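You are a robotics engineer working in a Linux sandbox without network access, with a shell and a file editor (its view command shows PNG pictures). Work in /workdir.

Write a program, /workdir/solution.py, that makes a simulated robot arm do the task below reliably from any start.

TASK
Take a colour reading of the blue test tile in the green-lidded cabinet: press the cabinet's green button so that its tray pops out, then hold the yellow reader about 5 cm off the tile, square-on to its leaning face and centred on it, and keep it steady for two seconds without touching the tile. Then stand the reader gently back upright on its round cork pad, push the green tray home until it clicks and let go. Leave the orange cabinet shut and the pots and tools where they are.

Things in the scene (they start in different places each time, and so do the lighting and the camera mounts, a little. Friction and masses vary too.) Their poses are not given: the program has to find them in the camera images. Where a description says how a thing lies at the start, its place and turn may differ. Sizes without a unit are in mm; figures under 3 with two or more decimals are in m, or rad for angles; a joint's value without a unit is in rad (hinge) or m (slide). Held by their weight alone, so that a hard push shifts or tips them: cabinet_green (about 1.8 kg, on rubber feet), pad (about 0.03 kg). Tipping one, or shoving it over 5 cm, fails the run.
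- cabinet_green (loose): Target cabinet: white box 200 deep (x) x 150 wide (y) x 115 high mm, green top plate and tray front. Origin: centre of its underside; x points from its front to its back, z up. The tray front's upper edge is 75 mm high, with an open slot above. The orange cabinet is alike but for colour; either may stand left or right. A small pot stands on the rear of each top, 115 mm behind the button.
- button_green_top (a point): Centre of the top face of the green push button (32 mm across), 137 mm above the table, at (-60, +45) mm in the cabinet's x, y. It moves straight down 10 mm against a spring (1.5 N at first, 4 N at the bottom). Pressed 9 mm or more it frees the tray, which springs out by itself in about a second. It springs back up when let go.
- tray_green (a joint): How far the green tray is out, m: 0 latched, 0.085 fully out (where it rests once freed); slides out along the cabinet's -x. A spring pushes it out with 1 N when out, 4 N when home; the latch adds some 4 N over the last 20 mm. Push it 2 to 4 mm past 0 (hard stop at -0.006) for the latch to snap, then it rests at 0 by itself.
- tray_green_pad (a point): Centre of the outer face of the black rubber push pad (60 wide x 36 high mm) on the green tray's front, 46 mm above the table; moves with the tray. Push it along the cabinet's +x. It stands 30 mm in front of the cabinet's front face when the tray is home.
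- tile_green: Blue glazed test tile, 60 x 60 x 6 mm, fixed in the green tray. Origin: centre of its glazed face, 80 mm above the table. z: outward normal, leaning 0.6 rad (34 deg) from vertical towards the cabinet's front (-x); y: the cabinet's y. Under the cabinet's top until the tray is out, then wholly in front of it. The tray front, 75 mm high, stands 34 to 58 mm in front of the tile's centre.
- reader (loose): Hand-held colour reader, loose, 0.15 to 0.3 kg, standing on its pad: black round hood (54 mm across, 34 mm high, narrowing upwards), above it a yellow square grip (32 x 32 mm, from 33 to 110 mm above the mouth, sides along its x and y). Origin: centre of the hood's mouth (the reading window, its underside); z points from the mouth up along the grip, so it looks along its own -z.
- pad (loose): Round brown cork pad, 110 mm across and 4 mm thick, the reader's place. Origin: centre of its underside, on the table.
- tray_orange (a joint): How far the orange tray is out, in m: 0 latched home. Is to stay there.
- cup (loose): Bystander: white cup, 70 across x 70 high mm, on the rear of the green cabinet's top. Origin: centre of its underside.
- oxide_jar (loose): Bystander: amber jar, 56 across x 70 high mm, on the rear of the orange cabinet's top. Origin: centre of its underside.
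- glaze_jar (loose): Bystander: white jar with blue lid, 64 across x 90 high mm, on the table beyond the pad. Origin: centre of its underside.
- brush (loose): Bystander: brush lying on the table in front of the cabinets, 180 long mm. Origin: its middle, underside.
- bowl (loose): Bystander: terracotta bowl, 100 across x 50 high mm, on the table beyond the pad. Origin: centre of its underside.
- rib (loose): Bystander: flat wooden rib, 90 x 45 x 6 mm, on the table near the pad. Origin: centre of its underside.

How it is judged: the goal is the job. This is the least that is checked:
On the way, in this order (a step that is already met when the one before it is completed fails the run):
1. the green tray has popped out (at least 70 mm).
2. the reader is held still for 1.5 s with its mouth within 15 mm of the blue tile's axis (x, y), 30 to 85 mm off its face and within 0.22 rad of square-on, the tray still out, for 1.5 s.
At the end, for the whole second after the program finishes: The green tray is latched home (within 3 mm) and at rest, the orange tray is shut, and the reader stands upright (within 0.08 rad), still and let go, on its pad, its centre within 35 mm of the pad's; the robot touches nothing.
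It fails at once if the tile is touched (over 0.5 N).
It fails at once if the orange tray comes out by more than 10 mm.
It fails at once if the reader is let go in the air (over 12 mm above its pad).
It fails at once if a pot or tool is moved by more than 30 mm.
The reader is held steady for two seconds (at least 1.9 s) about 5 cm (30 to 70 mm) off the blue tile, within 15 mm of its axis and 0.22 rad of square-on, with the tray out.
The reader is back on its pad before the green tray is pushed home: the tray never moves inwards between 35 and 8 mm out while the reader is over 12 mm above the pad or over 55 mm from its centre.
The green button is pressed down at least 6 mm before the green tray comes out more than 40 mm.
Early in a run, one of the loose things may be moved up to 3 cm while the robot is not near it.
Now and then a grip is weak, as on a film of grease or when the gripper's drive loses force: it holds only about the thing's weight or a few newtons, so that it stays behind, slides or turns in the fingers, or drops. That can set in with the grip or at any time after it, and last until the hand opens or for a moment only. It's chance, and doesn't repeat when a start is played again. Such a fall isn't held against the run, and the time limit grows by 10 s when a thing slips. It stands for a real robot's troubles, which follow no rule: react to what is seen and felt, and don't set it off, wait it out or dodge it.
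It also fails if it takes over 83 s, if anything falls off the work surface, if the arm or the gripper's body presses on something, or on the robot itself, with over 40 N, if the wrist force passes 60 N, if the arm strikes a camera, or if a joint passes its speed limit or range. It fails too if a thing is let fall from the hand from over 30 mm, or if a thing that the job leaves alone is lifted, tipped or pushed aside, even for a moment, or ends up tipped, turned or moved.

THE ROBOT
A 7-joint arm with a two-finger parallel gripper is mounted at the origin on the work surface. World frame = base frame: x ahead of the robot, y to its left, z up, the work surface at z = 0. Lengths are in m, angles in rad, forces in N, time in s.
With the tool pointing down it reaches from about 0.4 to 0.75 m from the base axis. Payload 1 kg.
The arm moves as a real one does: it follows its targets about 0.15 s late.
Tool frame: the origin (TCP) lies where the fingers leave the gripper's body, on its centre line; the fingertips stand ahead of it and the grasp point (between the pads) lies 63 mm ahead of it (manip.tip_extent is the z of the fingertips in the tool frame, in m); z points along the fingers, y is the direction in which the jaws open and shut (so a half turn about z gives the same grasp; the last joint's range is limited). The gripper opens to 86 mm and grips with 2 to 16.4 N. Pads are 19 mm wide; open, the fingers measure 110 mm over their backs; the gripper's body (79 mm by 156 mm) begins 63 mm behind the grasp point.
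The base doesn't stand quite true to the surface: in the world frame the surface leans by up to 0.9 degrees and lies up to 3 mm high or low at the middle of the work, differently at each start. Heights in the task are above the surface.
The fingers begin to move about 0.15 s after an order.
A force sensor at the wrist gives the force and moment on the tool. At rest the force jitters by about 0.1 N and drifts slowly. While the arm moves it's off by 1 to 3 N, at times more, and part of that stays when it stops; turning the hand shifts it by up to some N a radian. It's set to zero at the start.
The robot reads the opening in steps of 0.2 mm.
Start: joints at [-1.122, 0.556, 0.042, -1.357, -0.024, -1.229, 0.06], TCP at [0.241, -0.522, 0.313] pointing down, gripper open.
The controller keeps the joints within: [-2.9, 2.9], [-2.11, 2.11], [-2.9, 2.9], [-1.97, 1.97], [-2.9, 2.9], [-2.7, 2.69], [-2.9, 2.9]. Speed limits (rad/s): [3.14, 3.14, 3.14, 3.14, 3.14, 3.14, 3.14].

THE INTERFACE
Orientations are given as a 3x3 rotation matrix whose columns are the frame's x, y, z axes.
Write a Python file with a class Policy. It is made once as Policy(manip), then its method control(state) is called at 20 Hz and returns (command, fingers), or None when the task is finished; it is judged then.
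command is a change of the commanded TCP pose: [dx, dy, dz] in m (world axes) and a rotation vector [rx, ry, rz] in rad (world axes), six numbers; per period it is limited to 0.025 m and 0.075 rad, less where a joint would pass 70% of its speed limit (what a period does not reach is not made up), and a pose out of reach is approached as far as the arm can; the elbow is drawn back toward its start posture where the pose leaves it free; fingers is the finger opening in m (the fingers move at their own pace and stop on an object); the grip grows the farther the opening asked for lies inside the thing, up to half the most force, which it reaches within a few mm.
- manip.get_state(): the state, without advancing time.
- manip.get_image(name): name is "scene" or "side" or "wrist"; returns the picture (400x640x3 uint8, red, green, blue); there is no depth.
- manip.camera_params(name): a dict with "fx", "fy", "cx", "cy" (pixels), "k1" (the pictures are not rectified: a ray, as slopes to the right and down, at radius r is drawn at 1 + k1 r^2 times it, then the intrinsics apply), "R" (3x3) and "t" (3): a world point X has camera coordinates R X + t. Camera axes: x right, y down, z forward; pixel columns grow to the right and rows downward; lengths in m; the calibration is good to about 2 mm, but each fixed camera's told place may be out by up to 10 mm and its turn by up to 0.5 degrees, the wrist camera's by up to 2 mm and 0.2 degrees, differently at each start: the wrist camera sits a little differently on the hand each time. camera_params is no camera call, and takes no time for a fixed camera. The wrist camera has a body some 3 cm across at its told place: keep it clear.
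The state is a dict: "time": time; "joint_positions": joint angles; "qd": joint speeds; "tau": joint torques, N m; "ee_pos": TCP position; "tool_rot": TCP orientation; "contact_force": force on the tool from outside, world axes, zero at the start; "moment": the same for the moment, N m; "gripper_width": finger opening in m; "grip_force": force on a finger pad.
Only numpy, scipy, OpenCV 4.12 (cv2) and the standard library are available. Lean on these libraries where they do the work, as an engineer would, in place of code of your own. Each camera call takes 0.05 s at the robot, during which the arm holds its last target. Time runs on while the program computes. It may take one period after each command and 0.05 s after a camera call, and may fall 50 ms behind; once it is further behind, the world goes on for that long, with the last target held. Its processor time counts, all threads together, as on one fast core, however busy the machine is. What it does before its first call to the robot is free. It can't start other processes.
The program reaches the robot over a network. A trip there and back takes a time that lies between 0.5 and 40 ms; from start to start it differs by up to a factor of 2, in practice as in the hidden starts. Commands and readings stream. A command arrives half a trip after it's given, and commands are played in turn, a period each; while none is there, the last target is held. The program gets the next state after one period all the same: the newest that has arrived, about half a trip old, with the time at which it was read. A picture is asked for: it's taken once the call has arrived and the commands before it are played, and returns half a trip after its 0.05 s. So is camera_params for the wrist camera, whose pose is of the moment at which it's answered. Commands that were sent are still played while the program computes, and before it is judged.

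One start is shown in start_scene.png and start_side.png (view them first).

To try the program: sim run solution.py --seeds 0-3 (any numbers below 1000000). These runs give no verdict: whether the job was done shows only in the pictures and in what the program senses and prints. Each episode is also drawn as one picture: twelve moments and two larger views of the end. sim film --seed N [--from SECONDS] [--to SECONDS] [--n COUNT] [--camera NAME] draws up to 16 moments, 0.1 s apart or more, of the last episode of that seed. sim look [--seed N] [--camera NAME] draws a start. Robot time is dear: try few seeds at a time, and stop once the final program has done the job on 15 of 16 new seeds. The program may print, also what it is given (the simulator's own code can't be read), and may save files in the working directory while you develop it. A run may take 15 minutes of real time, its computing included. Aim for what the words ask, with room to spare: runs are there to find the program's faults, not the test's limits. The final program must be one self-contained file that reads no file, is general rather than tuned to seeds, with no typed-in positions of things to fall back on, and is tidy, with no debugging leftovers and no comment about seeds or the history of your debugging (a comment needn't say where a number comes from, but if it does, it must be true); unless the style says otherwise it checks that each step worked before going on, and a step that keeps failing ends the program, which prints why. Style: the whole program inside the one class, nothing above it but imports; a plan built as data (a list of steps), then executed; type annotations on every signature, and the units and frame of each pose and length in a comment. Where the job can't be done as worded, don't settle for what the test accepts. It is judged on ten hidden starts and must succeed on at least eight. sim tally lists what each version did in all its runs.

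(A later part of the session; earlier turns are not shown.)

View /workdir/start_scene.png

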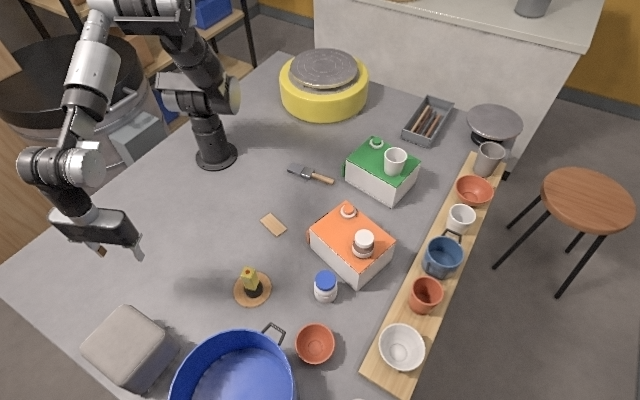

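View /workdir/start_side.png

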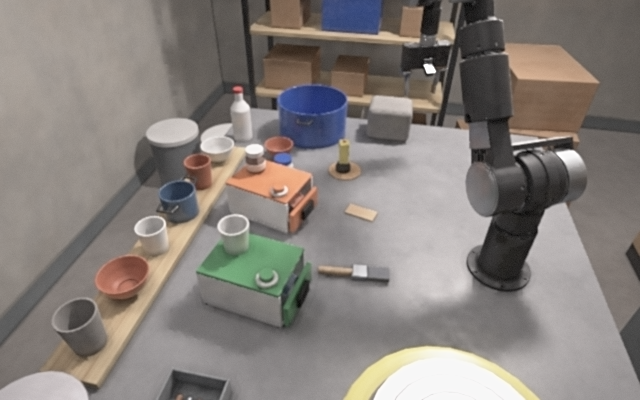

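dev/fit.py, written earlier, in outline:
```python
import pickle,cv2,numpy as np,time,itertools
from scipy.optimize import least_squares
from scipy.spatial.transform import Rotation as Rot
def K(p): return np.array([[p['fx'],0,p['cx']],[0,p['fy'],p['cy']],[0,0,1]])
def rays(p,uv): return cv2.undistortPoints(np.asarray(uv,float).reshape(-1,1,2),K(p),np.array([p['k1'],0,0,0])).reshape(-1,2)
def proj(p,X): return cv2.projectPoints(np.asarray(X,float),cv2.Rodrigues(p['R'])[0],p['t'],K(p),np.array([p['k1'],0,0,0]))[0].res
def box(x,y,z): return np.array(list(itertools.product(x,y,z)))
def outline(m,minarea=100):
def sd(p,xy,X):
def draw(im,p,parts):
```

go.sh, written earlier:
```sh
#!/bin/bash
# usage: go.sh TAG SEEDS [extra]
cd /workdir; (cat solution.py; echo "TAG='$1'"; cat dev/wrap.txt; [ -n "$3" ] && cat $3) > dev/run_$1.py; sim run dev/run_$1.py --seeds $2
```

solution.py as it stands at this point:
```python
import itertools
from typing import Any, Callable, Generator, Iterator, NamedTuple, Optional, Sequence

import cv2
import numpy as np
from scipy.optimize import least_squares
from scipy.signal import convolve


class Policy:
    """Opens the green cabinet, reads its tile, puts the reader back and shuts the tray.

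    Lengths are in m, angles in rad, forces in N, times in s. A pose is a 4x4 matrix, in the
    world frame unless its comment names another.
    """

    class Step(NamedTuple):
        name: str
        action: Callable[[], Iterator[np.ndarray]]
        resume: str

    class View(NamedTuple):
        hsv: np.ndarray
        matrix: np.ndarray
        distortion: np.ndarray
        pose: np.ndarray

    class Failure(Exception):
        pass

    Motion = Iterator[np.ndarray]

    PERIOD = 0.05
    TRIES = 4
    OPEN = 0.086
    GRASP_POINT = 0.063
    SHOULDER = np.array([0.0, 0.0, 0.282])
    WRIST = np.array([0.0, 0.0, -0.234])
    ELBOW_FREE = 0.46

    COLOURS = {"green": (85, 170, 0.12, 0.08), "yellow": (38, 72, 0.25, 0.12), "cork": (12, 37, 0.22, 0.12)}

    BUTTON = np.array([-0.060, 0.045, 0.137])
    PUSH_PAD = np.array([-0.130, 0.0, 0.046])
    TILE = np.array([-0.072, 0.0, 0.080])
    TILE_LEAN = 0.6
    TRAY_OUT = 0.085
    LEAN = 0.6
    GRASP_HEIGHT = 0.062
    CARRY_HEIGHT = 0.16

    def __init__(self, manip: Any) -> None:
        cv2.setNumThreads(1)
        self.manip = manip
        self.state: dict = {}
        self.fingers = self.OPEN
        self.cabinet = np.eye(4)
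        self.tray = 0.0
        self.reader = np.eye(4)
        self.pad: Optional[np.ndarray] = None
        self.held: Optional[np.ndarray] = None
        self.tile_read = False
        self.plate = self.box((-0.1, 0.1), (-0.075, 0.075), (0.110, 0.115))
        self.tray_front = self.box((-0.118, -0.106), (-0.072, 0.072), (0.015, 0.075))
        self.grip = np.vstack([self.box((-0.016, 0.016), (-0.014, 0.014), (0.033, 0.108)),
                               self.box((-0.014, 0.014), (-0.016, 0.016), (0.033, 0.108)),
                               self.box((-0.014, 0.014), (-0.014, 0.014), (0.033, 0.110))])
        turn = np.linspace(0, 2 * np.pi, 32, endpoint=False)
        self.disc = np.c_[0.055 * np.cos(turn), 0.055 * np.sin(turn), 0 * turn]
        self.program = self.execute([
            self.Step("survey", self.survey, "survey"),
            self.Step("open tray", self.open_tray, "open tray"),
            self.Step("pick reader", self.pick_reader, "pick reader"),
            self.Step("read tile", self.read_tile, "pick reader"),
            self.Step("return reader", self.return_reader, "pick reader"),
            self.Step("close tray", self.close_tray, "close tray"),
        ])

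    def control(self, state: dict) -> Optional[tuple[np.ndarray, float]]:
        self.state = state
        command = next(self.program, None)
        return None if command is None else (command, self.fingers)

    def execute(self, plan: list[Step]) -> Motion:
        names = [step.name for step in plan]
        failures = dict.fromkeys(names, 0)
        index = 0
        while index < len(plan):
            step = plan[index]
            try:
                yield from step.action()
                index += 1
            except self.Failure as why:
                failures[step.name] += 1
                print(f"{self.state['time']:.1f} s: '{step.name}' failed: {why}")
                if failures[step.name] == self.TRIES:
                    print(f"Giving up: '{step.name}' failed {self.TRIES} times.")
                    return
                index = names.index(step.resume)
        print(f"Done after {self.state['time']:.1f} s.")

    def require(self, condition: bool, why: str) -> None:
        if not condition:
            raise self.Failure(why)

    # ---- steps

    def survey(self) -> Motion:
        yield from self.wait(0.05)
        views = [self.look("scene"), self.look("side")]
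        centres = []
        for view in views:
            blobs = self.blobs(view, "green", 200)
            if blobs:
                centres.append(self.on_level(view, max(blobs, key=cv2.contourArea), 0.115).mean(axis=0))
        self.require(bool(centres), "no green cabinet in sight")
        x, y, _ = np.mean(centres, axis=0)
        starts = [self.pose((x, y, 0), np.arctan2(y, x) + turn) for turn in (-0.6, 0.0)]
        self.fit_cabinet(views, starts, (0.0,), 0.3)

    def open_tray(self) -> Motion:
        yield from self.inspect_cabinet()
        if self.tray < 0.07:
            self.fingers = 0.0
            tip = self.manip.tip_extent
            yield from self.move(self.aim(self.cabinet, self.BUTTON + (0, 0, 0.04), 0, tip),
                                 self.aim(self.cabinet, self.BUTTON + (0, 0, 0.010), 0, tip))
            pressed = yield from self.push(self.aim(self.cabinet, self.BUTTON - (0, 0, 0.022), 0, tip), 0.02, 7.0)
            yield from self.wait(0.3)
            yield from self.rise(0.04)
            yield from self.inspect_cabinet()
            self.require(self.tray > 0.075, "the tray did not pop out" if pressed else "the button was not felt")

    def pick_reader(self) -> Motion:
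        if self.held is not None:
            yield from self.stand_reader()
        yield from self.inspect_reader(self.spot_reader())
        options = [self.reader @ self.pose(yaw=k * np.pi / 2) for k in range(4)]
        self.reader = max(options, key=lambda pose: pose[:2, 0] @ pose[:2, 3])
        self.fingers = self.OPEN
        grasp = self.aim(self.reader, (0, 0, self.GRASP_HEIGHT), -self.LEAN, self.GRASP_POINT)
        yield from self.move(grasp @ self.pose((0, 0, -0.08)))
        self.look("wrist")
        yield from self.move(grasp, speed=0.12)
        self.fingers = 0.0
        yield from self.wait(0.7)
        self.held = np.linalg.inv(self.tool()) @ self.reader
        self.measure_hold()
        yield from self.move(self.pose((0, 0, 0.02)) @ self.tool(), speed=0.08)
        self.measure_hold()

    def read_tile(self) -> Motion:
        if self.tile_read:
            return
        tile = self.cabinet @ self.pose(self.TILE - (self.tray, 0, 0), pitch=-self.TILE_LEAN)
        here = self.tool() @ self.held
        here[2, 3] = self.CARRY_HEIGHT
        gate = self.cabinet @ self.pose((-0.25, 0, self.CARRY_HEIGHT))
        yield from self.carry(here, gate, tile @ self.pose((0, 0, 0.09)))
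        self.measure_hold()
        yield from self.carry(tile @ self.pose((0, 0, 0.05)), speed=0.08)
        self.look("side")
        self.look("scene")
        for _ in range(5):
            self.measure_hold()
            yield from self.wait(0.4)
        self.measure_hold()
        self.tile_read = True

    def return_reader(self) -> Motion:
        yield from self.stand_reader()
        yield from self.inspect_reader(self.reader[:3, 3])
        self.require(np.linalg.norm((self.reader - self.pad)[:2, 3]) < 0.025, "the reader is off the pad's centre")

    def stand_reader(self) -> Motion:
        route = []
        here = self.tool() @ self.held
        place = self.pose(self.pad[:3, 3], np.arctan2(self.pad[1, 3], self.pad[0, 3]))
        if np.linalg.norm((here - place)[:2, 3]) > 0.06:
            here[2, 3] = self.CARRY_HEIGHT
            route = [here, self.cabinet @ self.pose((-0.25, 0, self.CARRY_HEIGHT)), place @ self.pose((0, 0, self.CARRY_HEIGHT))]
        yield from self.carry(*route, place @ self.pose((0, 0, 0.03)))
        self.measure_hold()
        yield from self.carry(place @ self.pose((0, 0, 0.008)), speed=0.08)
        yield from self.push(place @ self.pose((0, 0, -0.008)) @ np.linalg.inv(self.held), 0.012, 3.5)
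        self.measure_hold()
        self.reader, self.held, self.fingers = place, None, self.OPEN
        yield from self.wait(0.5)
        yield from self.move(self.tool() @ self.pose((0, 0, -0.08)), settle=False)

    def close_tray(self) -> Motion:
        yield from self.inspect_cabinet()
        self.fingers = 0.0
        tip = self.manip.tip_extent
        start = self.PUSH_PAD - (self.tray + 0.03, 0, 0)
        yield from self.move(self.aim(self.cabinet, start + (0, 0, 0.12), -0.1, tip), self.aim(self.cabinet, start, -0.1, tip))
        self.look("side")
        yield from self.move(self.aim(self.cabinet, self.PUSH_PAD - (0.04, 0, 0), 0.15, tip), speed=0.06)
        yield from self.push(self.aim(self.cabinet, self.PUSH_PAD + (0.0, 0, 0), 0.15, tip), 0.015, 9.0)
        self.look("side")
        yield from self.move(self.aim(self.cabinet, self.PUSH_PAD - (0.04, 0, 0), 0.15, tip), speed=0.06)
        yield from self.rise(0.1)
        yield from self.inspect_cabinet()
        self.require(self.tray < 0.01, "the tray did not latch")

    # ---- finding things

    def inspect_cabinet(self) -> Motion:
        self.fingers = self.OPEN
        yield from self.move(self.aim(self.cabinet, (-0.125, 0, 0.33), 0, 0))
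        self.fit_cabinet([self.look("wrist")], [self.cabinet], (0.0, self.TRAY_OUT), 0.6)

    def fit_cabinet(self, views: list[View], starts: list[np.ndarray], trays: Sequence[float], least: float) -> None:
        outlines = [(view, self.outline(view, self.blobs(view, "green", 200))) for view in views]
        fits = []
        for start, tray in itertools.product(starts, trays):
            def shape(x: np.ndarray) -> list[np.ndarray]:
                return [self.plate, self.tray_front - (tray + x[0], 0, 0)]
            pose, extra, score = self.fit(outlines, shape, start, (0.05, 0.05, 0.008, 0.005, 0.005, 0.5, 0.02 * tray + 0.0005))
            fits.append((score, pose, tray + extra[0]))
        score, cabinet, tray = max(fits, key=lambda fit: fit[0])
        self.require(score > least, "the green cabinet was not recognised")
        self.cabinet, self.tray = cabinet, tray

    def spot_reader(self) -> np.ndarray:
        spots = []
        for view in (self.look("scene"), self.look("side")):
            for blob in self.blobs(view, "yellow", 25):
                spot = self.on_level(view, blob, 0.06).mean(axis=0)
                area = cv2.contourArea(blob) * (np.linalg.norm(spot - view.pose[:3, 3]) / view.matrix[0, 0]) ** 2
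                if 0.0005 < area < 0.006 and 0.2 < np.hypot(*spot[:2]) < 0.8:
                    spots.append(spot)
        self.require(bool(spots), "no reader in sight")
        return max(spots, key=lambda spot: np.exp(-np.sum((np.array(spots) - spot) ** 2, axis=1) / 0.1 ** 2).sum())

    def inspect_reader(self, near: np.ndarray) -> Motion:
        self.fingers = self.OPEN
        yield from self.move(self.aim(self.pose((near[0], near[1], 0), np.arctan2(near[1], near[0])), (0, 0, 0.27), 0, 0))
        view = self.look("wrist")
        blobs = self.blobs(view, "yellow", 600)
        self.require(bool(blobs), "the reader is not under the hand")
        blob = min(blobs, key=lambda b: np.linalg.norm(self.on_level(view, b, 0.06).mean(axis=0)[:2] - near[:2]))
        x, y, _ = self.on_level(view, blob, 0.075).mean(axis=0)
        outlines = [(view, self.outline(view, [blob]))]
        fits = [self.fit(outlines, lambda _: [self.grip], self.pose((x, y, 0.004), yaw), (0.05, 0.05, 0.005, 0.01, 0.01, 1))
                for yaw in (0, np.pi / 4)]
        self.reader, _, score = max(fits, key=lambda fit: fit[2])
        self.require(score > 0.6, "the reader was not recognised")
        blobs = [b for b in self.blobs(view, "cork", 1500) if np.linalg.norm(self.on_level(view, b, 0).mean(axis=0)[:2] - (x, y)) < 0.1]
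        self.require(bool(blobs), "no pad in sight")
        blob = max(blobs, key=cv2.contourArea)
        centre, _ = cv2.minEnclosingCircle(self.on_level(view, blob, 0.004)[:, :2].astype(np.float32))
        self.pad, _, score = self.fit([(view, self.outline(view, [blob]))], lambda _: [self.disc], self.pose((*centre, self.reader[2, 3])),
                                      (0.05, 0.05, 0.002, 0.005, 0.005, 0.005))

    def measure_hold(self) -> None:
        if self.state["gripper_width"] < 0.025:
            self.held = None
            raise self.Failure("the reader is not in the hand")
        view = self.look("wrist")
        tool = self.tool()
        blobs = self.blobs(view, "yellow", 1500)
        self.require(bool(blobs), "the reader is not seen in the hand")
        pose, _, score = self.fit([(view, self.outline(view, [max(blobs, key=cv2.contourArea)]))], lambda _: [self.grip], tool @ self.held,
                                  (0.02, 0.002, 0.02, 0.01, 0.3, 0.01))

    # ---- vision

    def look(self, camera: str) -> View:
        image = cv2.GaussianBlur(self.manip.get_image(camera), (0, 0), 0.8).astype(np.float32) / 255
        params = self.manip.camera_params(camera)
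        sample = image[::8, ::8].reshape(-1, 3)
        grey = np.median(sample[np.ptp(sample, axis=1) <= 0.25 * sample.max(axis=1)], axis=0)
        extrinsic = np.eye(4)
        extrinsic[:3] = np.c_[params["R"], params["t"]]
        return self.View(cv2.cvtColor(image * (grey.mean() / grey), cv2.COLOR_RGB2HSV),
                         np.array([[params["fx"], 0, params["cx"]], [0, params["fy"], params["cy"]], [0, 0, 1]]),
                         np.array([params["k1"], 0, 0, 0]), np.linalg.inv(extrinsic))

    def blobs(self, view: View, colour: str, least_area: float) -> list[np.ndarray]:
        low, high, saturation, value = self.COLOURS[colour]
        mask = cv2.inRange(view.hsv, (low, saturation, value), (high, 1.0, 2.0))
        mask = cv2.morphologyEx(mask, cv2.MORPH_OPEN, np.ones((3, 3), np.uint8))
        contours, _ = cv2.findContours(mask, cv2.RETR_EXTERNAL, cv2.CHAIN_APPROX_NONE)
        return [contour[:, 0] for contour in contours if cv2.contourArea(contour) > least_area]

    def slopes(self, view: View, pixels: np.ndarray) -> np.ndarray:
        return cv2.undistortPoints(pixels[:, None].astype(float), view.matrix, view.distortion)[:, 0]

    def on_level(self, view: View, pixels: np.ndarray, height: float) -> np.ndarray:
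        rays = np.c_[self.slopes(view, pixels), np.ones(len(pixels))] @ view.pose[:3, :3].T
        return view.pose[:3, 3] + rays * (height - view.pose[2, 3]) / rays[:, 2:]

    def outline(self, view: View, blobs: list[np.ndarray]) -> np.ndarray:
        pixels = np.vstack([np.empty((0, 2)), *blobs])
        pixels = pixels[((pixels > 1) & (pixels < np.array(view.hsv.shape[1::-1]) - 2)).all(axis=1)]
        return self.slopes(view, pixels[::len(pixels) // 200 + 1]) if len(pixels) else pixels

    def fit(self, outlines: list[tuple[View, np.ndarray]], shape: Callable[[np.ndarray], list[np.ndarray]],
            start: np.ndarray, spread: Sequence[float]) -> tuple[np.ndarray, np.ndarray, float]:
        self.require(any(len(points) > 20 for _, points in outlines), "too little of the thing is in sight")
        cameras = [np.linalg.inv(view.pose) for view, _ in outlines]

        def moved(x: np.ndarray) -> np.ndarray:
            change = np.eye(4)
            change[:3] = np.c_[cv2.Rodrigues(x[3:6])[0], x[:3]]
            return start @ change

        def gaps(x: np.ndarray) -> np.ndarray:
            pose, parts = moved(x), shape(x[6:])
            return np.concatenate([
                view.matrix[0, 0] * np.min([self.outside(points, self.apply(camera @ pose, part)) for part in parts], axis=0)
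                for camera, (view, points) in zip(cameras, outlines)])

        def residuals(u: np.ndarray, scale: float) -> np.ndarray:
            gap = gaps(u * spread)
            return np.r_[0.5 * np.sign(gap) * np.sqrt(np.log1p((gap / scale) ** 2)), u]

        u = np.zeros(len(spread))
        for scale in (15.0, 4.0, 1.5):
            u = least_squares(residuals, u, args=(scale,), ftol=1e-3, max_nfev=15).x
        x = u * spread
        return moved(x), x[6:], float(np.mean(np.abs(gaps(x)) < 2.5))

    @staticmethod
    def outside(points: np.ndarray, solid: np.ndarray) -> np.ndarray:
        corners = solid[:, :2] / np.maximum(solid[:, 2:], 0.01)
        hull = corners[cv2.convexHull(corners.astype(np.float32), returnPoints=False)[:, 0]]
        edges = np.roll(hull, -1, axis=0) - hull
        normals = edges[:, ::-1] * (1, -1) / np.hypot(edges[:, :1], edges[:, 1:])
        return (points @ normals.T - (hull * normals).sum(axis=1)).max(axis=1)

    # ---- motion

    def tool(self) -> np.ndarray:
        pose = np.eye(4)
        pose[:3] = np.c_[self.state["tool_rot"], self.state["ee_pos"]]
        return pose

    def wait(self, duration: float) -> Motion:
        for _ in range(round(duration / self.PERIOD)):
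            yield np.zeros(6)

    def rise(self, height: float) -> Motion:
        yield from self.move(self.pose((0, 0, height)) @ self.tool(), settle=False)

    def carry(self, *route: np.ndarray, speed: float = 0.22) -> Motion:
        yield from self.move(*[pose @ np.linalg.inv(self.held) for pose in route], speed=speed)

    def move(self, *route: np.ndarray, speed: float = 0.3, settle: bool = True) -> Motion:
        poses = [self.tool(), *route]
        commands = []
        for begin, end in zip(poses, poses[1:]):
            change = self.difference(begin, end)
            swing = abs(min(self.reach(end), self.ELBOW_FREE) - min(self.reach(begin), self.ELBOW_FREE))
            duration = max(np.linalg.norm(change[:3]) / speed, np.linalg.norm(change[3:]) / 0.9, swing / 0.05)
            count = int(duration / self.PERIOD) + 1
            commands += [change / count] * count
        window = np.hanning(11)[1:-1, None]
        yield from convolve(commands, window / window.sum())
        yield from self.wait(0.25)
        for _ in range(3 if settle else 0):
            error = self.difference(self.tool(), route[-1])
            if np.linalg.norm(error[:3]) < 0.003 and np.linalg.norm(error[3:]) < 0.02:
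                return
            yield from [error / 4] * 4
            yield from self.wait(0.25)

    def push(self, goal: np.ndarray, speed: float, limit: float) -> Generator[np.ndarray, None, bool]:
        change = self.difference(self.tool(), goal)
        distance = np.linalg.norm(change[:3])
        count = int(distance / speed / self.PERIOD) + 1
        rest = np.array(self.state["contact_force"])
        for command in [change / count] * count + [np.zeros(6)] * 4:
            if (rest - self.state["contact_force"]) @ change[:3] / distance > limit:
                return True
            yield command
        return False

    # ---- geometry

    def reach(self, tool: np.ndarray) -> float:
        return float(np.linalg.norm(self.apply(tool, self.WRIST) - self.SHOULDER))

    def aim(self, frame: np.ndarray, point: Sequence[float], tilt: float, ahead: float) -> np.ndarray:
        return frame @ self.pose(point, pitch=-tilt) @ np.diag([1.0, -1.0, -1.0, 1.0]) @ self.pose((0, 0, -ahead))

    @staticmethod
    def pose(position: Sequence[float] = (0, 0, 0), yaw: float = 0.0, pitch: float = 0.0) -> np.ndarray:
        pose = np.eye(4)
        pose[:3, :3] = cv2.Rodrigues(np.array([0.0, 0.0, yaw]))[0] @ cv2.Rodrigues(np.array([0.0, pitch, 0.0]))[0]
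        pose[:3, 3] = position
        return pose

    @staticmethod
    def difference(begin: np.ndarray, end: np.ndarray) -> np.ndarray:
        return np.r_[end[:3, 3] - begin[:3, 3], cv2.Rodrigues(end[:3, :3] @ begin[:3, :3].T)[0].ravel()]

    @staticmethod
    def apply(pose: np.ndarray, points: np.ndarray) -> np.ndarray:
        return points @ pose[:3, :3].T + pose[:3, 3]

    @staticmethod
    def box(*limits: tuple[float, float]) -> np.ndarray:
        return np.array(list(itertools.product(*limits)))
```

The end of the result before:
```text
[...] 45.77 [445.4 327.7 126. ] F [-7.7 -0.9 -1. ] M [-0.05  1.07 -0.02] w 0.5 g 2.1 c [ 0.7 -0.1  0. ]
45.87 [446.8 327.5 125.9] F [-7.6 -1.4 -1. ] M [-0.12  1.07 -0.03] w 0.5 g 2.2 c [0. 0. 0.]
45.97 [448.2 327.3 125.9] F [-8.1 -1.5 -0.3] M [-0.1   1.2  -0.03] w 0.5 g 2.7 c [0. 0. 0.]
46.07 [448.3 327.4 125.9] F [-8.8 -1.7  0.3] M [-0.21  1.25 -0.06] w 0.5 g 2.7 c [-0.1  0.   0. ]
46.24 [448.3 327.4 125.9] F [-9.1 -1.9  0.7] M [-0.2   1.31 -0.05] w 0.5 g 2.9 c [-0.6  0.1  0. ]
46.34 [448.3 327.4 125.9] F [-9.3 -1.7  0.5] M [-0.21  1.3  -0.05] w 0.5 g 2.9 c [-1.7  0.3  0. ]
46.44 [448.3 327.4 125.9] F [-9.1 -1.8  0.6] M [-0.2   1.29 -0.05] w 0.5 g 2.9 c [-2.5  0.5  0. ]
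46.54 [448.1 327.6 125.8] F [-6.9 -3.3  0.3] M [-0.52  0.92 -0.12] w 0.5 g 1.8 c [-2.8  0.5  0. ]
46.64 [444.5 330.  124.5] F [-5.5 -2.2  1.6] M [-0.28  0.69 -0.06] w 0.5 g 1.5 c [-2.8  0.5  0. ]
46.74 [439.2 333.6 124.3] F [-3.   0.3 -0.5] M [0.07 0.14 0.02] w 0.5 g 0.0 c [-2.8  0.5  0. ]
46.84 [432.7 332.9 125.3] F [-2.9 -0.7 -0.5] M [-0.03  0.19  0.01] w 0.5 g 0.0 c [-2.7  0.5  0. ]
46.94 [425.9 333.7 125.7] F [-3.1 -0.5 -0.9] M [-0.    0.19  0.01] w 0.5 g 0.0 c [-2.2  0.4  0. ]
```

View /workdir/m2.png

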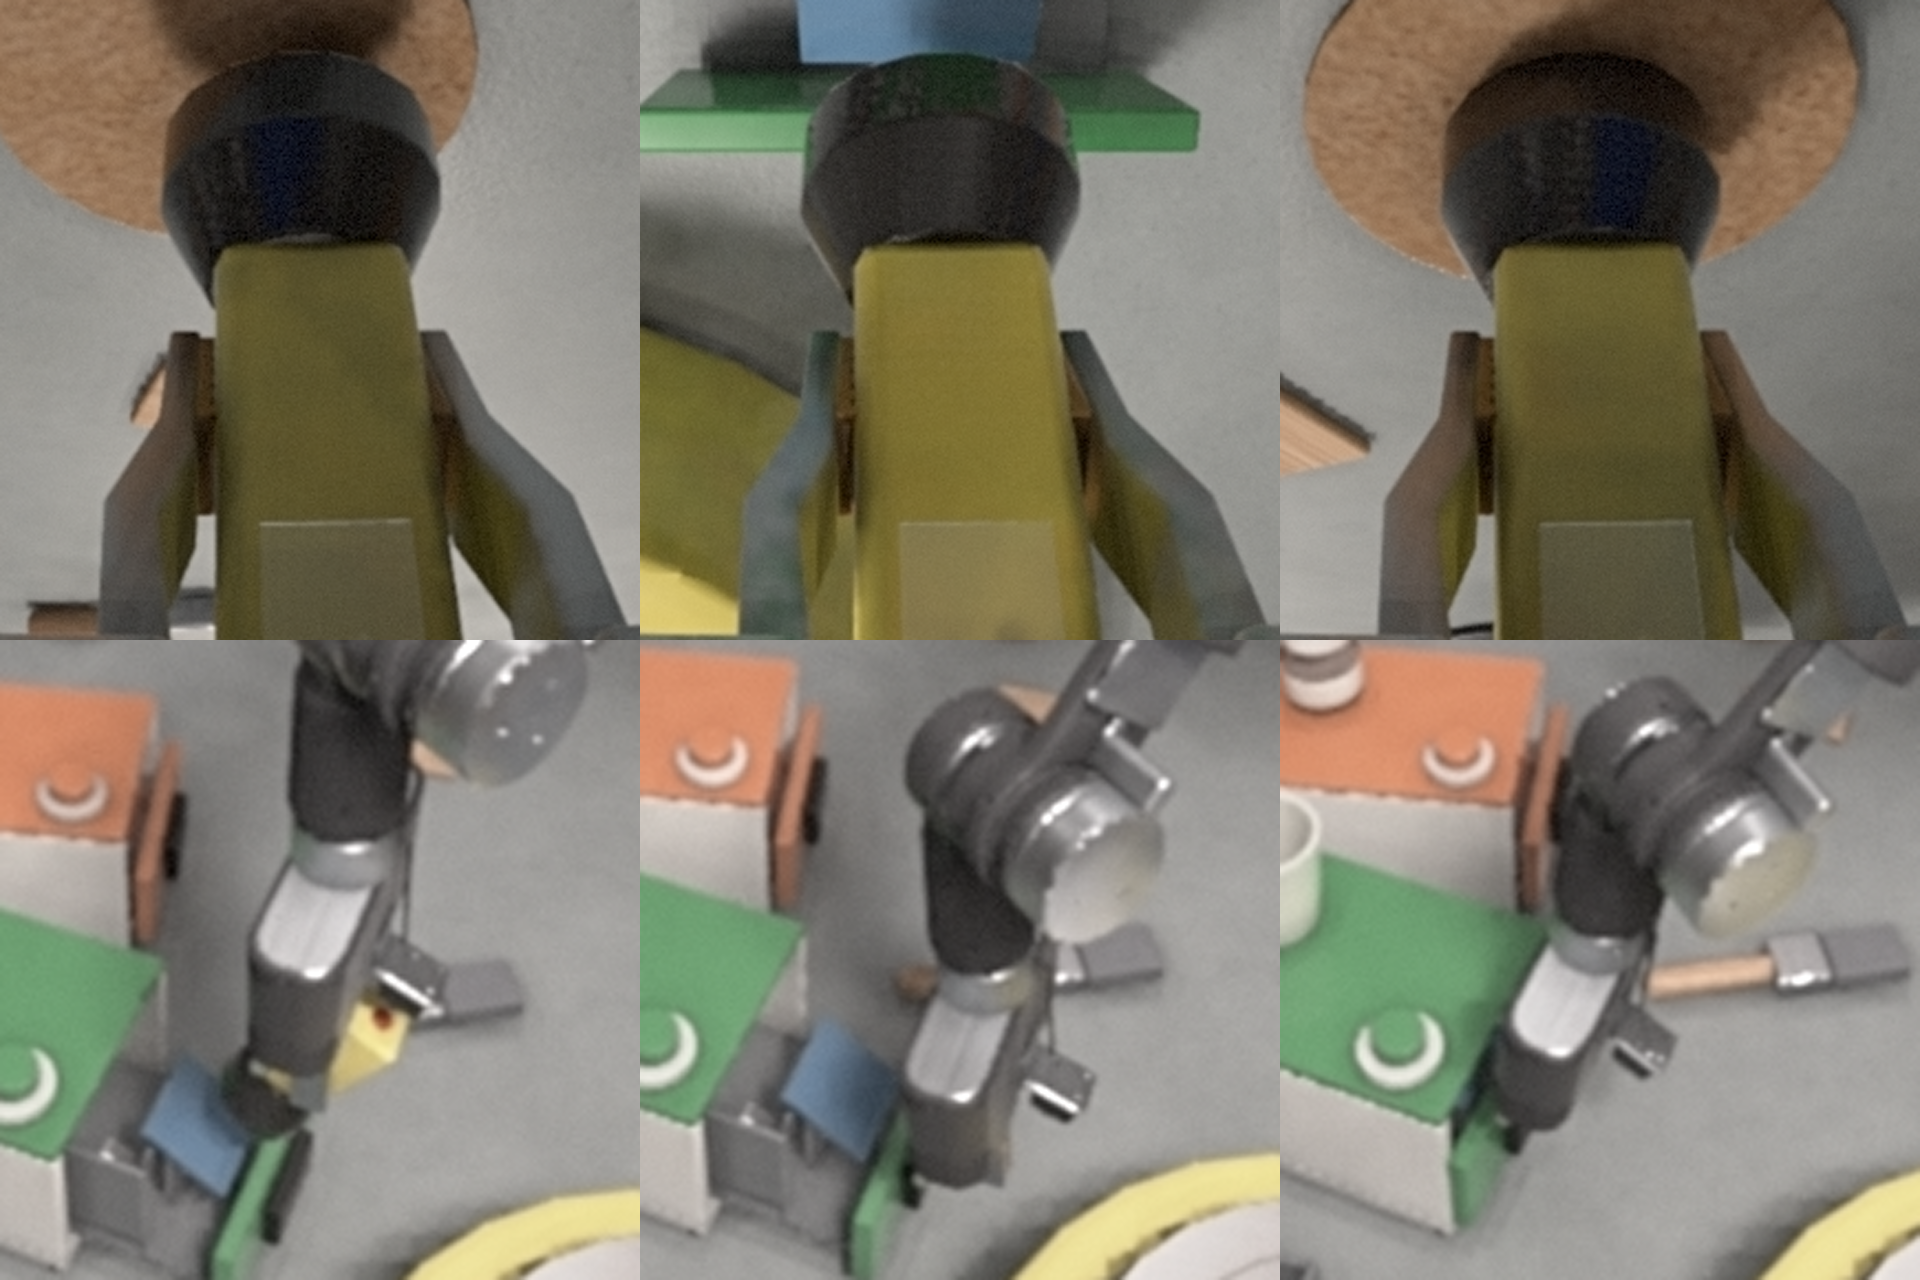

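```bash
cd /workdir; cat > dev/hold.py <<'E'
import sys,pickle,cv2,numpy as np,time
sys.path.insert(0,'.'); sys.path.insert(0,'dev')
from solution import Policy as P
from fit import K,proj
from scipy.optimize import minimize
from scipy.ndimage import map_coordinates
np.set_printoptions(precision=3,suppress=True,linewidth=170)
d=pickle.load(open('data/a_3352.pkl','rb'))
t=np.linspace(0,2*np.pi,24,endpoint=False)
ring=lambda r,z: np.c_[r*np.cos(t),r*np.sin(t),z+0*t]
def shapes(c=0.002,zc=0.016,rt=0.018):
    b=P.box; h=.016
    return np.vstack([b((-h,h),(c-h,h-c),(.033+c,.11-c)),b((c-h,h-c),(-h,h),(.033+c,.11-c)),b((c-h,h-c),(c-h,h-c),(.033,.11))]),np.vstack([ring(.027,0),ring(.027,zc),ring(rt,.034)])
def contrast(p,f,S):
    q=S[:,:2]/S[:,2:]; h=q[cv2.convexHull(q.astype('f4'),returnPoints=False)[:,0]]
    z=h[:,0]+1j*h[:,1]; z=np.r_[z,z[0]]; s=np.r_[0,np.cumsum(abs(np.diff(z)))]
    a=np.interp(np.linspace(0,s[-1],121),s,z); mid=(a[1:]+a[:-1])/2; n=-1j*np.diff(a); n/=abs(n)
    w=mid+n*np.array([-4,-1.5,1.5,4])[:,None]/p['fx']; w=w*(1+p['k1']*abs(w)**2)*p['fx']+p['cx']+1j*p['cy']
    v=cv2.remap(f,w.real.astype('f4'),w.imag.astype('f4'),cv2.INTER_LINEAR,borderMode=cv2.BORDER_REPLICATE)
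    return (np.tanh(v[0]-v[3])+2*np.tanh(v[1]-v[2])).mean()/3
def delta(x): return P.pose((x[0],x[1],0.062+x[2]),pitch=x[3])@P.pose((0,0,-0.062))
ims=[]
for par in [(0.002,0.016,0.018),(0.001,0.016,0.018),(0.003,0.016,0.018),(0.002,0.012,0.019)]:
  grip,hood=shapes(*par); print(par)
  for i in (8,9,10,13,19,20):
    s=d['shots'][i]; p=s['p']; im=cv2.GaussianBlur(s['im'],(0,0),0.8).astype('f4')/255
    r,g,b=im.transpose(2,0,1); V=im.max(2)
    fy=(2*g-r-b+0.5*(g-b))/(V+0.15)*4; fd=-np.log(V+0.05)*3
    C=np.eye(4); C[:3]=np.c_[p['R'],p['t']]; T0=s['fits'][0]['start']
    def cost(u):
        x=u*[.003,.001,.002,.05]; T=C@T0@delta(x)
        return -contrast(p,fy,P.apply(T,grip))-contrast(p,fd,P.apply(T,hood))+0.002*(u[0]**2+u[1]**2)
    t0=time.process_time()
    u=min((np.array([0,0,a,b]) for a in np.arange(-22,6,1.5) for b in np.arange(-15,16,3)),key=cost)
    o=minimize(cost,u,method='Nelder-Mead',options=dict(initial_simplex=np.vstack([u,u+np.eye(4)*1.5]),xatol=0.1,fatol=0.002))
    x=o.x*[.003,.001,.002,.05]; T=T0@delta(x)
    print(i,x*[1e3,1e3,1e3,1],round(o.fun,3),round(contrast(p,fy,P.apply(C@T,grip)),2),o.nfev,round(time.process_time()-t0,3))
    if len(ims)<6:
        from fit import draw
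        ims.append(draw(s['im'],p,[P.apply(T,grip),P.apply(T,hood)])[200:,450:1050])
cv2.imwrite('m2.png',np.vstack([np.hstack(ims[:3]),np.hstack(ims[3:])]))
E
python3 dev/hold.py
```

View /workdir/m2.png

```text
(0.002, 0.016, 0.018)
8 [-3.161  0.19   1.987 -0.012] -1.168 0.52 86 0.052
9 [-3.641  0.307  1.743 -0.003] -1.156 0.53 97 0.067
10 [-4.584 -0.963  0.45  -0.009] -0.962 0.45 81 0.066
13 [-4.183 -0.036  0.824  0.007] -0.947 0.44 75 0.065
19 [-4.519 -0.03   0.275 -0.001] -1.18 0.51 99 0.07
20 [-3.22   0.212  1.268  0.002] -1.143 0.51 122 0.073
(0.001, 0.016, 0.018)
8 [-4.005  0.209  1.975 -0.035] -1.169 0.52 89 0.058
9 [-4.351  0.29   1.817 -0.021] -1.156 0.53 101 0.071
10 [-5.474 -0.956  0.555 -0.032] -0.959 0.44 93 0.064
13 [-5.533 -0.019  0.838 -0.026] -0.941 0.44 116 0.065
19 [-5.097 -0.01   0.533 -0.02 ] -1.175 0.51 91 0.05
20 [-4.266  0.225  1.521 -0.029] -1.138 0.51 86 0.056
(0.003, 0.016, 0.018)
8 [-2.613  0.174  1.671  0.002] -1.163 0.52 74 0.064
9 [-2.923  0.329  1.367  0.024] -1.145 0.52 96 0.069
10 [-3.669 -0.933  0.04   0.022] -0.953 0.44 105 0.066
13 [-3.794 -0.024  0.189  0.029] -0.943 0.44 75 0.054
19 [-3.605  0.002  0.137  0.019] -1.174 0.5 79 0.052
20 [-2.418  0.255  1.341  0.018] -1.133 0.5 84 0.059
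(0.002, 0.012, 0.019)
8 [-3.621  0.114  1.504 -0.016] -1.169 0.53 85 0.059
9 [-4.049  0.237  1.342 -0.003] -1.143 0.53 90 0.066
10 [-4.826 -0.958  0.206 -0.009] -0.949 0.45 83 0.061
13 [-4.096 -0.056  0.991  0.004] -0.938 0.44 101 0.057
19 [-4.509 -0.094  0.188  0.002] -1.176 0.51 101 0.063
20 [-3.381  0.137  1.193  0.   ] -1.136 0.51 92 0.066
```

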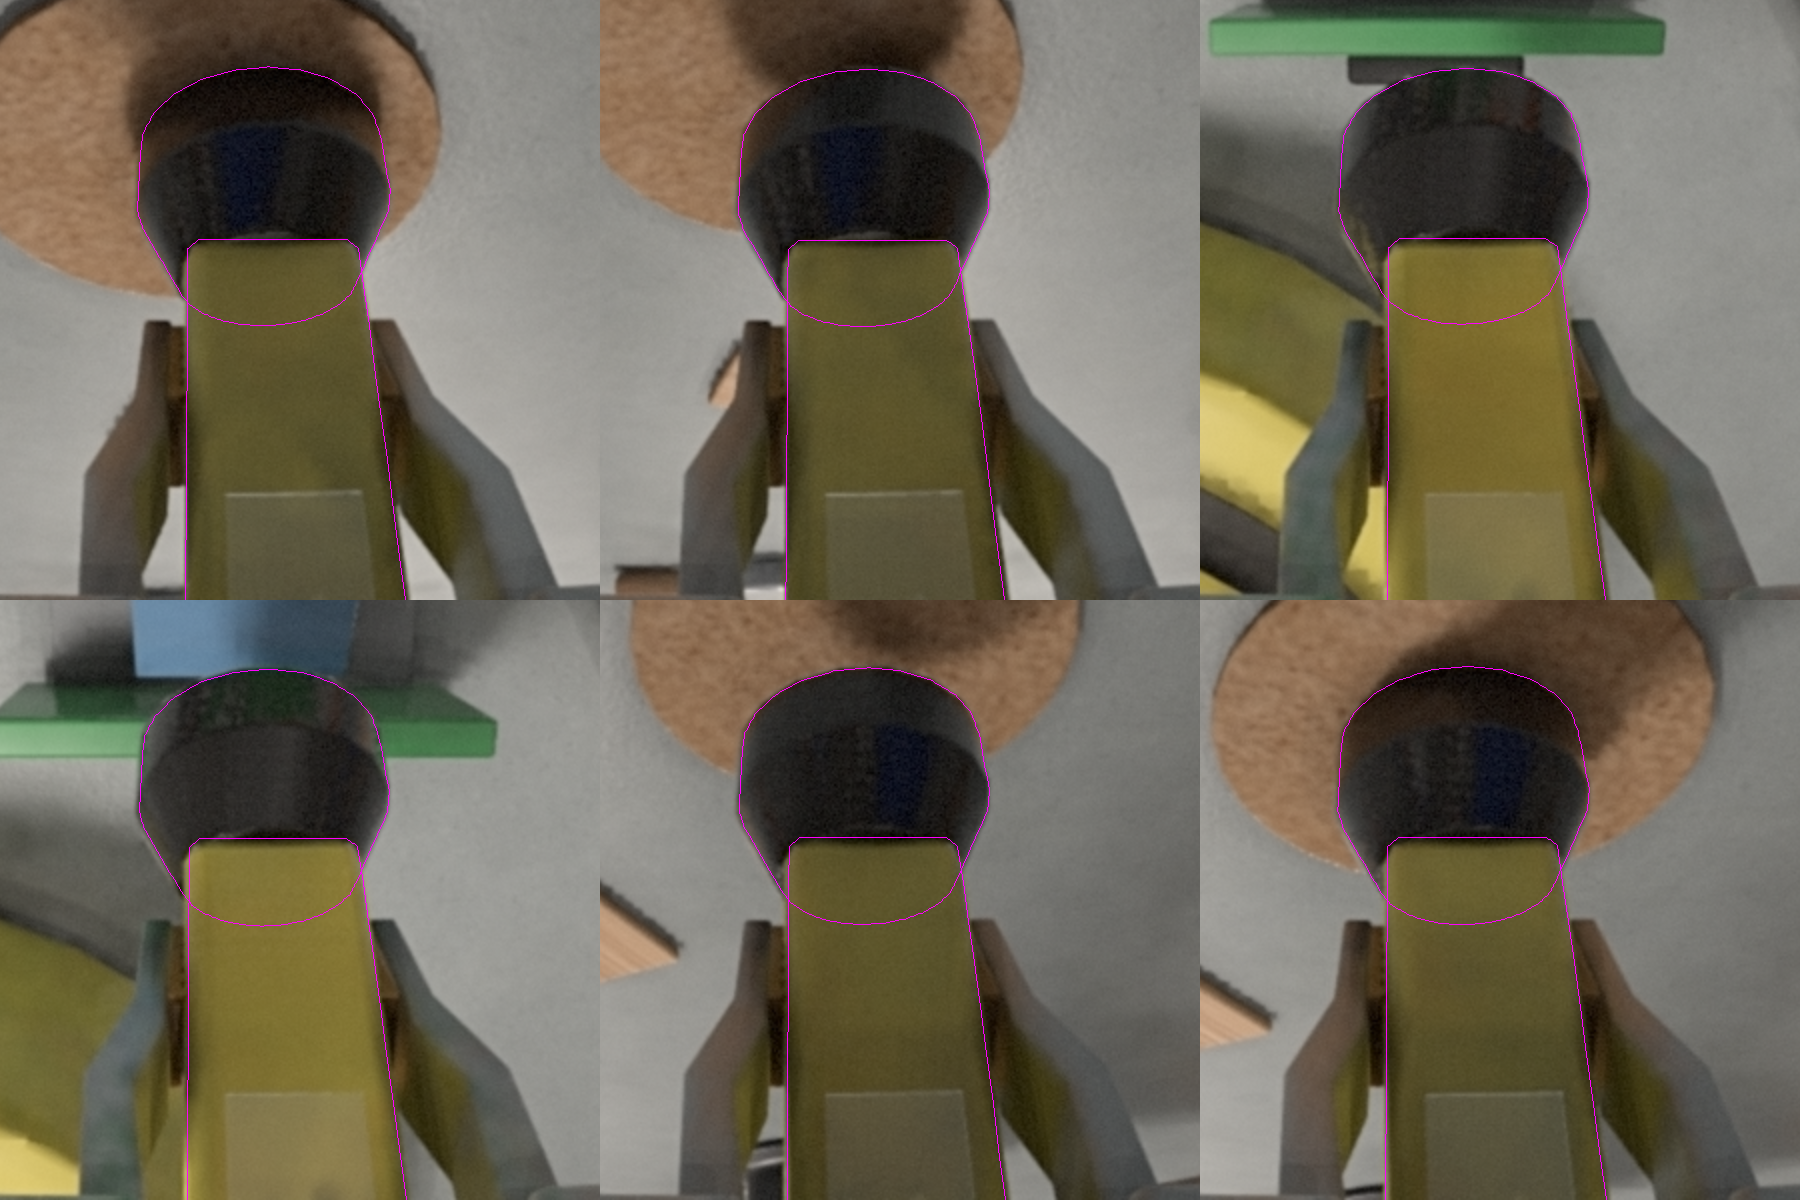

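```bash
cd /workdir; python3 - <<'E'
s=open('solution.py').read()
def rep(a,b,n=1):
    global s
    assert s.count(a)>=1,a
    s=s.replace(a,b)
def between(a,b,new):
    global s
    i=s.index(a); j=s.index(b,i); s=s[:i]+new+s[j:]
rep("import least_squares","import least_squares, minimize")
rep("        hsv: np.ndarray\n","        rgb: np.ndarray\n")
between("        self.grip = np.vstack","        self.program =",'''        flat, full = (-0.014, 0.014), (-0.016, 0.016)
        self.grip = np.vstack([self.box(full, flat, (0.035, 0.108)), self.box(flat, full, (0.035, 0.108)),
                               self.box(flat, flat, (0.033, 0.110))])
        self.hood = np.vstack([self.ring(0.027, 0.0), self.ring(0.027, 0.016), self.ring(0.018, 0.034)])
        self.disc = self.ring(0.055, 0.0)
        self.mount = np.eye(4)
''')
rep('''        views = [self.look("scene"), self.look("side")]
''','''        self.mount = np.linalg.inv(self.tool()) @ self.camera("wrist")[2]
        views = [self.look("scene"), self.look("side")]
''')
between("            pressed = yield","            yield from self.inspect_cabinet()",'''            pressed = yield from self.push(self.aim(self.cabinet, self.BUTTON - (0, 0, 0.022), 0, tip), 0.02, 6.5)
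            yield from self.wait(0.2)
            yield from self.rise(0.04)
''')
between('''        self.look("wrist")
        yield from self.move(grasp, speed''',"    def read_tile",'''        yield from self.move(grasp, speed=0.15)
        self.fingers = 0.0
        yield from self.wait(0.65)
        self.held = np.linalg.inv(self.tool()) @ self.reader
        self.measure_hold()
        yield from self.move(self.pose((0, 0, 0.012)) @ self.tool(), speed=0.08, settle=False)
        self.require(not self.measure_hold(), "the reader did not come along")

''')
between('''        self.measure_hold()
        yield from self.carry(tile @''',"        self.tile_read = True",'''        self.measure_hold()
        for _ in range(3):
            yield from self.carry(tile @ self.pose((0, 0, 0.05)), speed=0.1)
            until = self.state["time"] + 2.3
            while not self.measure_hold():
                if self.state["time"] > until:
                    self.tile_read = True
                    return
                yield from self.wait(0.2)
        raise self.Failure("the reader keeps slipping")
''')
rep('''slipping")
        self.tile_read = True
''','''slipping")
''')
between("    def stand_reader","    # ---- finding",'''    def stand_reader(self) -> Motion:
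        here = self.tool() @ self.held
        if np.linalg.norm((here - self.pad)[:2, 3]) > 0.03 or here[2, 3] - self.pad[2, 3] > 0.02:
            here[2, 3] = self.CARRY_HEIGHT
            place = self.pose(self.pad[:3, 3], np.arctan2(self.pad[1, 3], self.pad[0, 3]))
            yield from self.carry(here, self.cabinet @ self.pose((-0.25, 0, self.CARRY_HEIGHT)),
                                  place @ self.pose((0, 0, self.CARRY_HEIGHT)), place @ self.pose((0, 0, 0.04)))
            self.measure_hold()
        else:
            place = self.pose((*here[:2, 3], self.pad[2, 3]), np.arctan2(here[1, 0], here[0, 0]))
        yield from self.carry(place @ self.pose((0, 0, 0.007)), speed=0.1)
        yield from self.push(place @ self.pose((0, 0, -0.008)) @ np.linalg.inv(self.held), 0.01, 2.0)
        self.reader, self.held, self.fingers = place, None, self.OPEN
        yield from self.wait(0.45)
        yield from self.move(self.tool() @ self.pose((0, 0, -0.08)), settle=False)

    def close_tray(self) -> Motion:
        yield from self.inspect_cabinet()
        self.fingers = 0.0

        def finger(out: float, tilt: float, up: float = 0.0) -> np.ndarray:
            return self.aim(self.cabinet, self.PUSH_PAD + (-out - 0.006, 0, up), tilt, self.manip.tip_extent)

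        yield from self.move(finger(self.tray + 0.02, -0.1, 0.1), finger(self.tray + 0.02, -0.1))
        yield from self.move(finger(0.025, 0.15), speed=0.07, settle=False)
        yield from self.push(finger(0.0, 0.15), 0.025, 8.0)
        yield from self.push(finger(-0.014, 0.15), 0.01, 3.0)
        yield from self.move(finger(0.03, 0.15), finger(0.04, 0.1, 0.1), speed=0.15, settle=False)
        yield from self.inspect_cabinet()
        self.require(self.tray < 0.01, "the tray did not latch")

''')
rep("(-0.125, 0, 0.33), 0, 0))","(-0.125, 0, 0.33), 0, 0), settle=False)")
rep("(0, 0, 0.27), 0, 0))","(0, 0, 0.27), 0, 0), settle=False)")
between("            fits.append((score","        self.require(score > least",'''            edge = self.apply(pose, np.linspace((-0.112, -0.05, 0.075), (-0.112, 0.05, 0.075), 9) - (tray + extra[0], 0, 0))
            fits.append((score * max(self.share(view, "green", edge) for view in views), pose, tray + extra[0]))
        score, cabinet, tray = max(fits, key=lambda fit: fit[0])
''')
between("    def measure_hold","    # ---- vision",'''    def measure_hold(self) -> bool:
        if self.state["gripper_width"] < 0.025:
            self.held = None
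            raise self.Failure("the reader is not in the hand")
        view = self.look("wrist")
        red, green, blue = cv2.split(view.rgb)
        bright = cv2.max(red, cv2.max(green, blue))
        yellow, dark = (10 * green - 4 * red - 6 * blue) / (bright + 0.15), -3 * np.log(bright + 0.05)
        pivot = self.apply(np.linalg.inv(self.held), np.array([0, 0, self.GRASP_POINT]))[2]
        units = np.array([0.003, 0.001, 0.002, 0.05])
        to_camera = np.linalg.inv(self.mount)

        def moved(u: np.ndarray) -> np.ndarray:
            x, y, slide, turn = u * units
            return self.held @ self.pose((x, y, pivot + slide), pitch=turn) @ self.pose((0, 0, -pivot))

        def cost(u: np.ndarray) -> float:
            pose = to_camera @ moved(u)
            return (0.002 * (u[0] ** 2 + u[1] ** 2) - self.contrast(view, yellow, self.apply(pose, self.grip))
                    - self.contrast(view, dark, self.apply(pose, self.hood)))

        best = min((np.array([0, 0, slide, turn]) for slide in np.arange(-24, 7, 1.5) for turn in range(-15, 16, 3)), key=cost)
        best = minimize(cost, best, method="Nelder-Mead",
                        options={"initial_simplex": np.vstack([best, best + 1.5 * np.eye(4)]), "xatol": 0.1, "fatol": 0.002})
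        self.last = (best.x * units, best.fun)
        self.held = moved(best.x)
        return abs(best.x[2] * units[2]) > 0.004 or abs(best.x[3] * units[3]) > 0.07

''')
between("    def look(","    def slopes",'''    def camera(self, name: str) -> tuple[np.ndarray, np.ndarray, np.ndarray]:
        params = self.manip.camera_params(name)
        extrinsic = np.eye(4)
        extrinsic[:3] = np.c_[params["R"], params["t"]]
        return (np.array([[params["fx"], 0, params["cx"]], [0, params["fy"], params["cy"]], [0, 0, 1]]),
                np.array([params["k1"], 0, 0, 0]), np.linalg.inv(extrinsic))

    def look(self, name: str) -> View:
        image = self.manip.get_image(name)
        camera = self.camera(name)
        image = cv2.GaussianBlur(image, (0, 0), 0.8).astype(np.float32) / 255
        sample = image[::8, ::8].reshape(-1, 3)
        grey = np.median(sample[np.ptp(sample, axis=1) <= 0.25 * sample.max(axis=1)], axis=0)
        return self.View(image * (grey.mean() / grey), *camera)

    def mask(self, view: View, colour: str) -> np.ndarray:
        low, high, saturation, value = self.COLOURS[colour]
        return cv2.inRange(cv2.cvtColor(view.rgb, cv2.COLOR_RGB2HSV), (low, saturation, value), (high, 1.0, 2.0))

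    def blobs(self, view: View, colour: str, least_area: float) -> list[np.ndarray]:
        mask = cv2.morphologyEx(self.mask(view, colour), cv2.MORPH_OPEN, np.ones((3, 3), np.uint8))
        contours, _ = cv2.findContours(mask, cv2.RETR_EXTERNAL, cv2.CHAIN_APPROX_NONE)
        return [contour[:, 0] for contour in contours if cv2.contourArea(contour) > least_area]

    def share(self, view: View, colour: str, points: np.ndarray) -> float:
        local = self.apply(np.linalg.inv(view.pose), points)
        return float(self.sample(view, self.mask(view, colour), local[None, :, :2] / local[:, 2:]).mean()) / 255

    @staticmethod
    def sample(view: View, picture: np.ndarray, slopes: np.ndarray) -> np.ndarray:
        bent = slopes * (1 + view.distortion[0] * np.minimum((slopes ** 2).sum(axis=-1, keepdims=True), 2.0))
        pixels = bent * view.matrix.diagonal()[:2] + view.matrix[:2, 2]
        return cv2.remap(picture, pixels.astype(np.float32), None, cv2.INTER_LINEAR, borderMode=cv2.BORDER_REPLICATE)

    def contrast(self, view: View, feature: np.ndarray, solid: np.ndarray) -> float:
        hull, edges, normals = self.silhouette(solid)
        ends = np.r_[0, np.cumsum(np.hypot(*edges.T))]
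        index, part = np.divmod(np.interp((np.arange(120) + 0.5) / 120 * ends[-1], ends, np.arange(len(ends))), 1)
        index = index.astype(int)
        across = np.array([-4, -1.5, 1.5, 4])[:, None, None] / view.matrix[0, 0]
        deep, inner, outer, far = self.sample(view, feature, hull[index] + edges[index] * part[:, None] + across * normals[index])
        return float(np.mean(np.tanh(deep - far) + 2 * np.tanh(inner - outer))) / 3

''')
rep("view.hsv.shape","view.rgb.shape")
between("    @staticmethod\n    def outside","    # ---- motion",'''    def outside(self, points: np.ndarray, solid: np.ndarray) -> np.ndarray:
        hull, _, normals = self.silhouette(solid)
        return (points @ normals.T - (hull * normals).sum(axis=1)).max(axis=1)

    @staticmethod
    def silhouette(solid: np.ndarray) -> tuple[np.ndarray, np.ndarray, np.ndarray]:
        corners = solid[:, :2] / np.maximum(solid[:, 2:], 0.01)
        hull = corners[cv2.convexHull(corners.astype(np.float32), returnPoints=False)[:, 0]]
        edges = np.diff(hull, axis=0, append=hull[:1])
        return hull, edges, edges[:, ::-1] * (1, -1) / np.hypot(edges[:, :1], edges[:, 1:])

''')
rep("speed: float = 0.22","speed: float = 0.25"); rep("speed: float = 0.3,","speed: float = 0.4,")
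rep("np.linalg.norm(change[3:]) / 0.9","np.linalg.norm(change[3:]) / 1.1")
rep('''> limit:
                return True''','''> limit:
                yield -2 * command
                return True''')
s+='''
    @staticmethod
    def ring(radius: float, height: float) -> np.ndarray:
        turn = np.linspace(0, 2 * np.pi, 24, endpoint=False)
        return np.c_[radius * np.cos(turn), radius * np.sin(turn), np.full_like(turn, height)]
'''
open('solution.py','w').write(s)
w=open('dev/wrap.txt').read()
w=w.replace("    def control(s, st):",'''    def measure_hold(s):
        h = s.held; t = time.process_time(); r = Base.measure_hold(s)
        C = np.eye(4); p = s.shots[-1]['p']; C[:3] = np.c_[p['R'], p['t']]; T = np.linalg.inv(C) @ np.linalg.inv(s.mount)
        s.shots[-1]['fits'].append(dict(r=(T @ s.held, np.zeros(0), -s.last[1]), start=T @ h, parts=[s.apply(T @ s.held, q) for q in (s.grip, s.hood)], dt=time.process_time()-t, held=h))
        if r: print(f"  [{s.state['time']:.1f}] slip", s.last, 'grip', s.state['grip_force'])
        return r
    def control(s, st):''')
open('dev/wrap.txt','w').write(w)
E
dev/go.sh b 8-15
```

```text
seed 8: ran (50.88 s, 0.76 s of it while the program computed)
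  peaks (forces smoothed over 0.04 s; joint_speed as a share of its limit): {'wrist_N': 12.26, 'joint_speed': 0.68}
  printed:
    9.8 s: 'pick reader' failed: the reader was not recognised
      [18.4] slip (array([ 0.004 ,  0.0021, -0.0054,  0.2449]), np.float64(-0.8067787522264833)) grip 8.191468566656113
      [23.6] slip (array([-0.0136,  0.0004, -0.0007, -0.2317]), np.float64(-1.1526675837546294)) grip 8.196523636579514
    Done after 49.4 s.
    log b_3352
seed 9: ran (41.61 s, 0.96 s of it while the program computed)
  peaks (forces smoothed over 0.04 s; joint_speed as a share of its limit): {'wrist_N': 14.08, 'joint_speed': 0.44}
  printed:
      [12.5] slip (array([-0.0018,  0.0012,  0.0058, -0.0304]), np.float64(-0.8805473799141809)) grip 8.195869624614716
    Done after 40.1 s.
    log b_3352
seed 10: stopped at 39.65 s: the arm or the gripper's body pressed on something with over 40 N (arm upper2 on wheel_c2) (39.65 s, 0.62 s of it while the program computed)
  peaks (forces smoothed over 0.04 s; joint_speed as a share of its limit): {'wrist_N': 11.76, 'joint_speed': 0.66}
seed 11: ran (46.83 s, 0.9 s of it while the program computed)
  peaks (forces smoothed over 0.04 s; joint_speed as a share of its limit): {'wrist_N': 15.0, 'joint_speed': 0.45}
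  printed:
    Done after 45.4 s.
    log b_3352
seed 12: stopped at 35.76 s: the arm or the gripper's body pressed on something with over 40 N (35.76 s, 0.9 s of it while the program computed)
  peaks (forces smoothed over 0.04 s; joint_speed as a share of its limit): {'wrist_N': 42.87, 'joint_speed': 0.67}
seed 13: ran (40.28 s, 0.98 s of it while the program computed)
  peaks (forces smoothed over 0.04 s; joint_speed as a share of its limit): {'wrist_N': 12.19, 'joint_speed': 0.43}
  printed:
    Done after 38.8 s.
    log b_3352
seed 14: ran (39.13 s, 0.29 s of it while the program computed)
  peaks (forces smoothed over 0.04 s; joint_speed as a share of its limit): {'wrist_N': 14.05, 'joint_speed': 0.43}
  printed:
      [12.6] slip (array([-0.0057,  0.0006, -0.0062, -0.0198]), np.float64(-0.9816558371371125)) grip 8.194105625152588
    Done after 37.7 s.
    log b_3352
seed 15: ran (47.57 s, 0.71 s of it while the program computed)
  peaks (forces smoothed over 0.04 s; joint_speed as a share of its limit): {'wrist_N': 11.48, 'joint_speed': 0.68}
  printed:
      [15.1] slip (array([ 0.0003,  0.0022, -0.0439,  0.5571]), np.float64(-0.4372626881115169)) grip 8.164769858121872
      [22.5] slip (array([-0.0005,  0.0005, -0.0289,  0.1457]), np.float64(-0.39149868364122553)) grip 8.15991684794426
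      [25.3] slip (array([-0.0016,  0.0005, -0.0297, -0.2757]), np.float64(-0.2846126721778006)) grip 8.159934729337692
      [27.1] slip (array([-0.0009,  0.0001,  0.0151,  0.4412]), np.float64(-0.2812992736073111)) grip 8.159767985343933
      [31.0] slip (array([-0.0007,  0.0006,  0.0229, -0.2938]), np.float64(-0.45990324099080593)) grip 8.159961104393005
    31.0 s: 'read tile' failed: the reader keeps slipping
    43.4 s: 'pick reader' failed: the reader was not recognised
    44.3 s: 'pick reader' failed: the reader was not recognised
    45.2 s: 'pick reader' failed: the reader was not recognised
    46.1 s: 'pick reader' failed: the reader was not recognised
    Giving up: 'pick reader' failed 4 times.
    log b_3352
seed 8 drawn, picture: /workdir/pics/film_25_8.png
seed 9 drawn, picture: /workdir/pics/film_25_9.png
seed 10 drawn, picture: /workdir/pics/film_25_10.png
seed 11 drawn, picture: /workdir/pics/film_25_11.png
seed 12 drawn, picture: /workdir/pics/film_25_12.png
seed 13 drawn, picture: /workdir/pics/film_25_13.png
seed 14 drawn, picture: /workdir/pics/film_25_14.png
seed 15 drawn, picture: /workdir/pics/film_25_15.png
8 run
```

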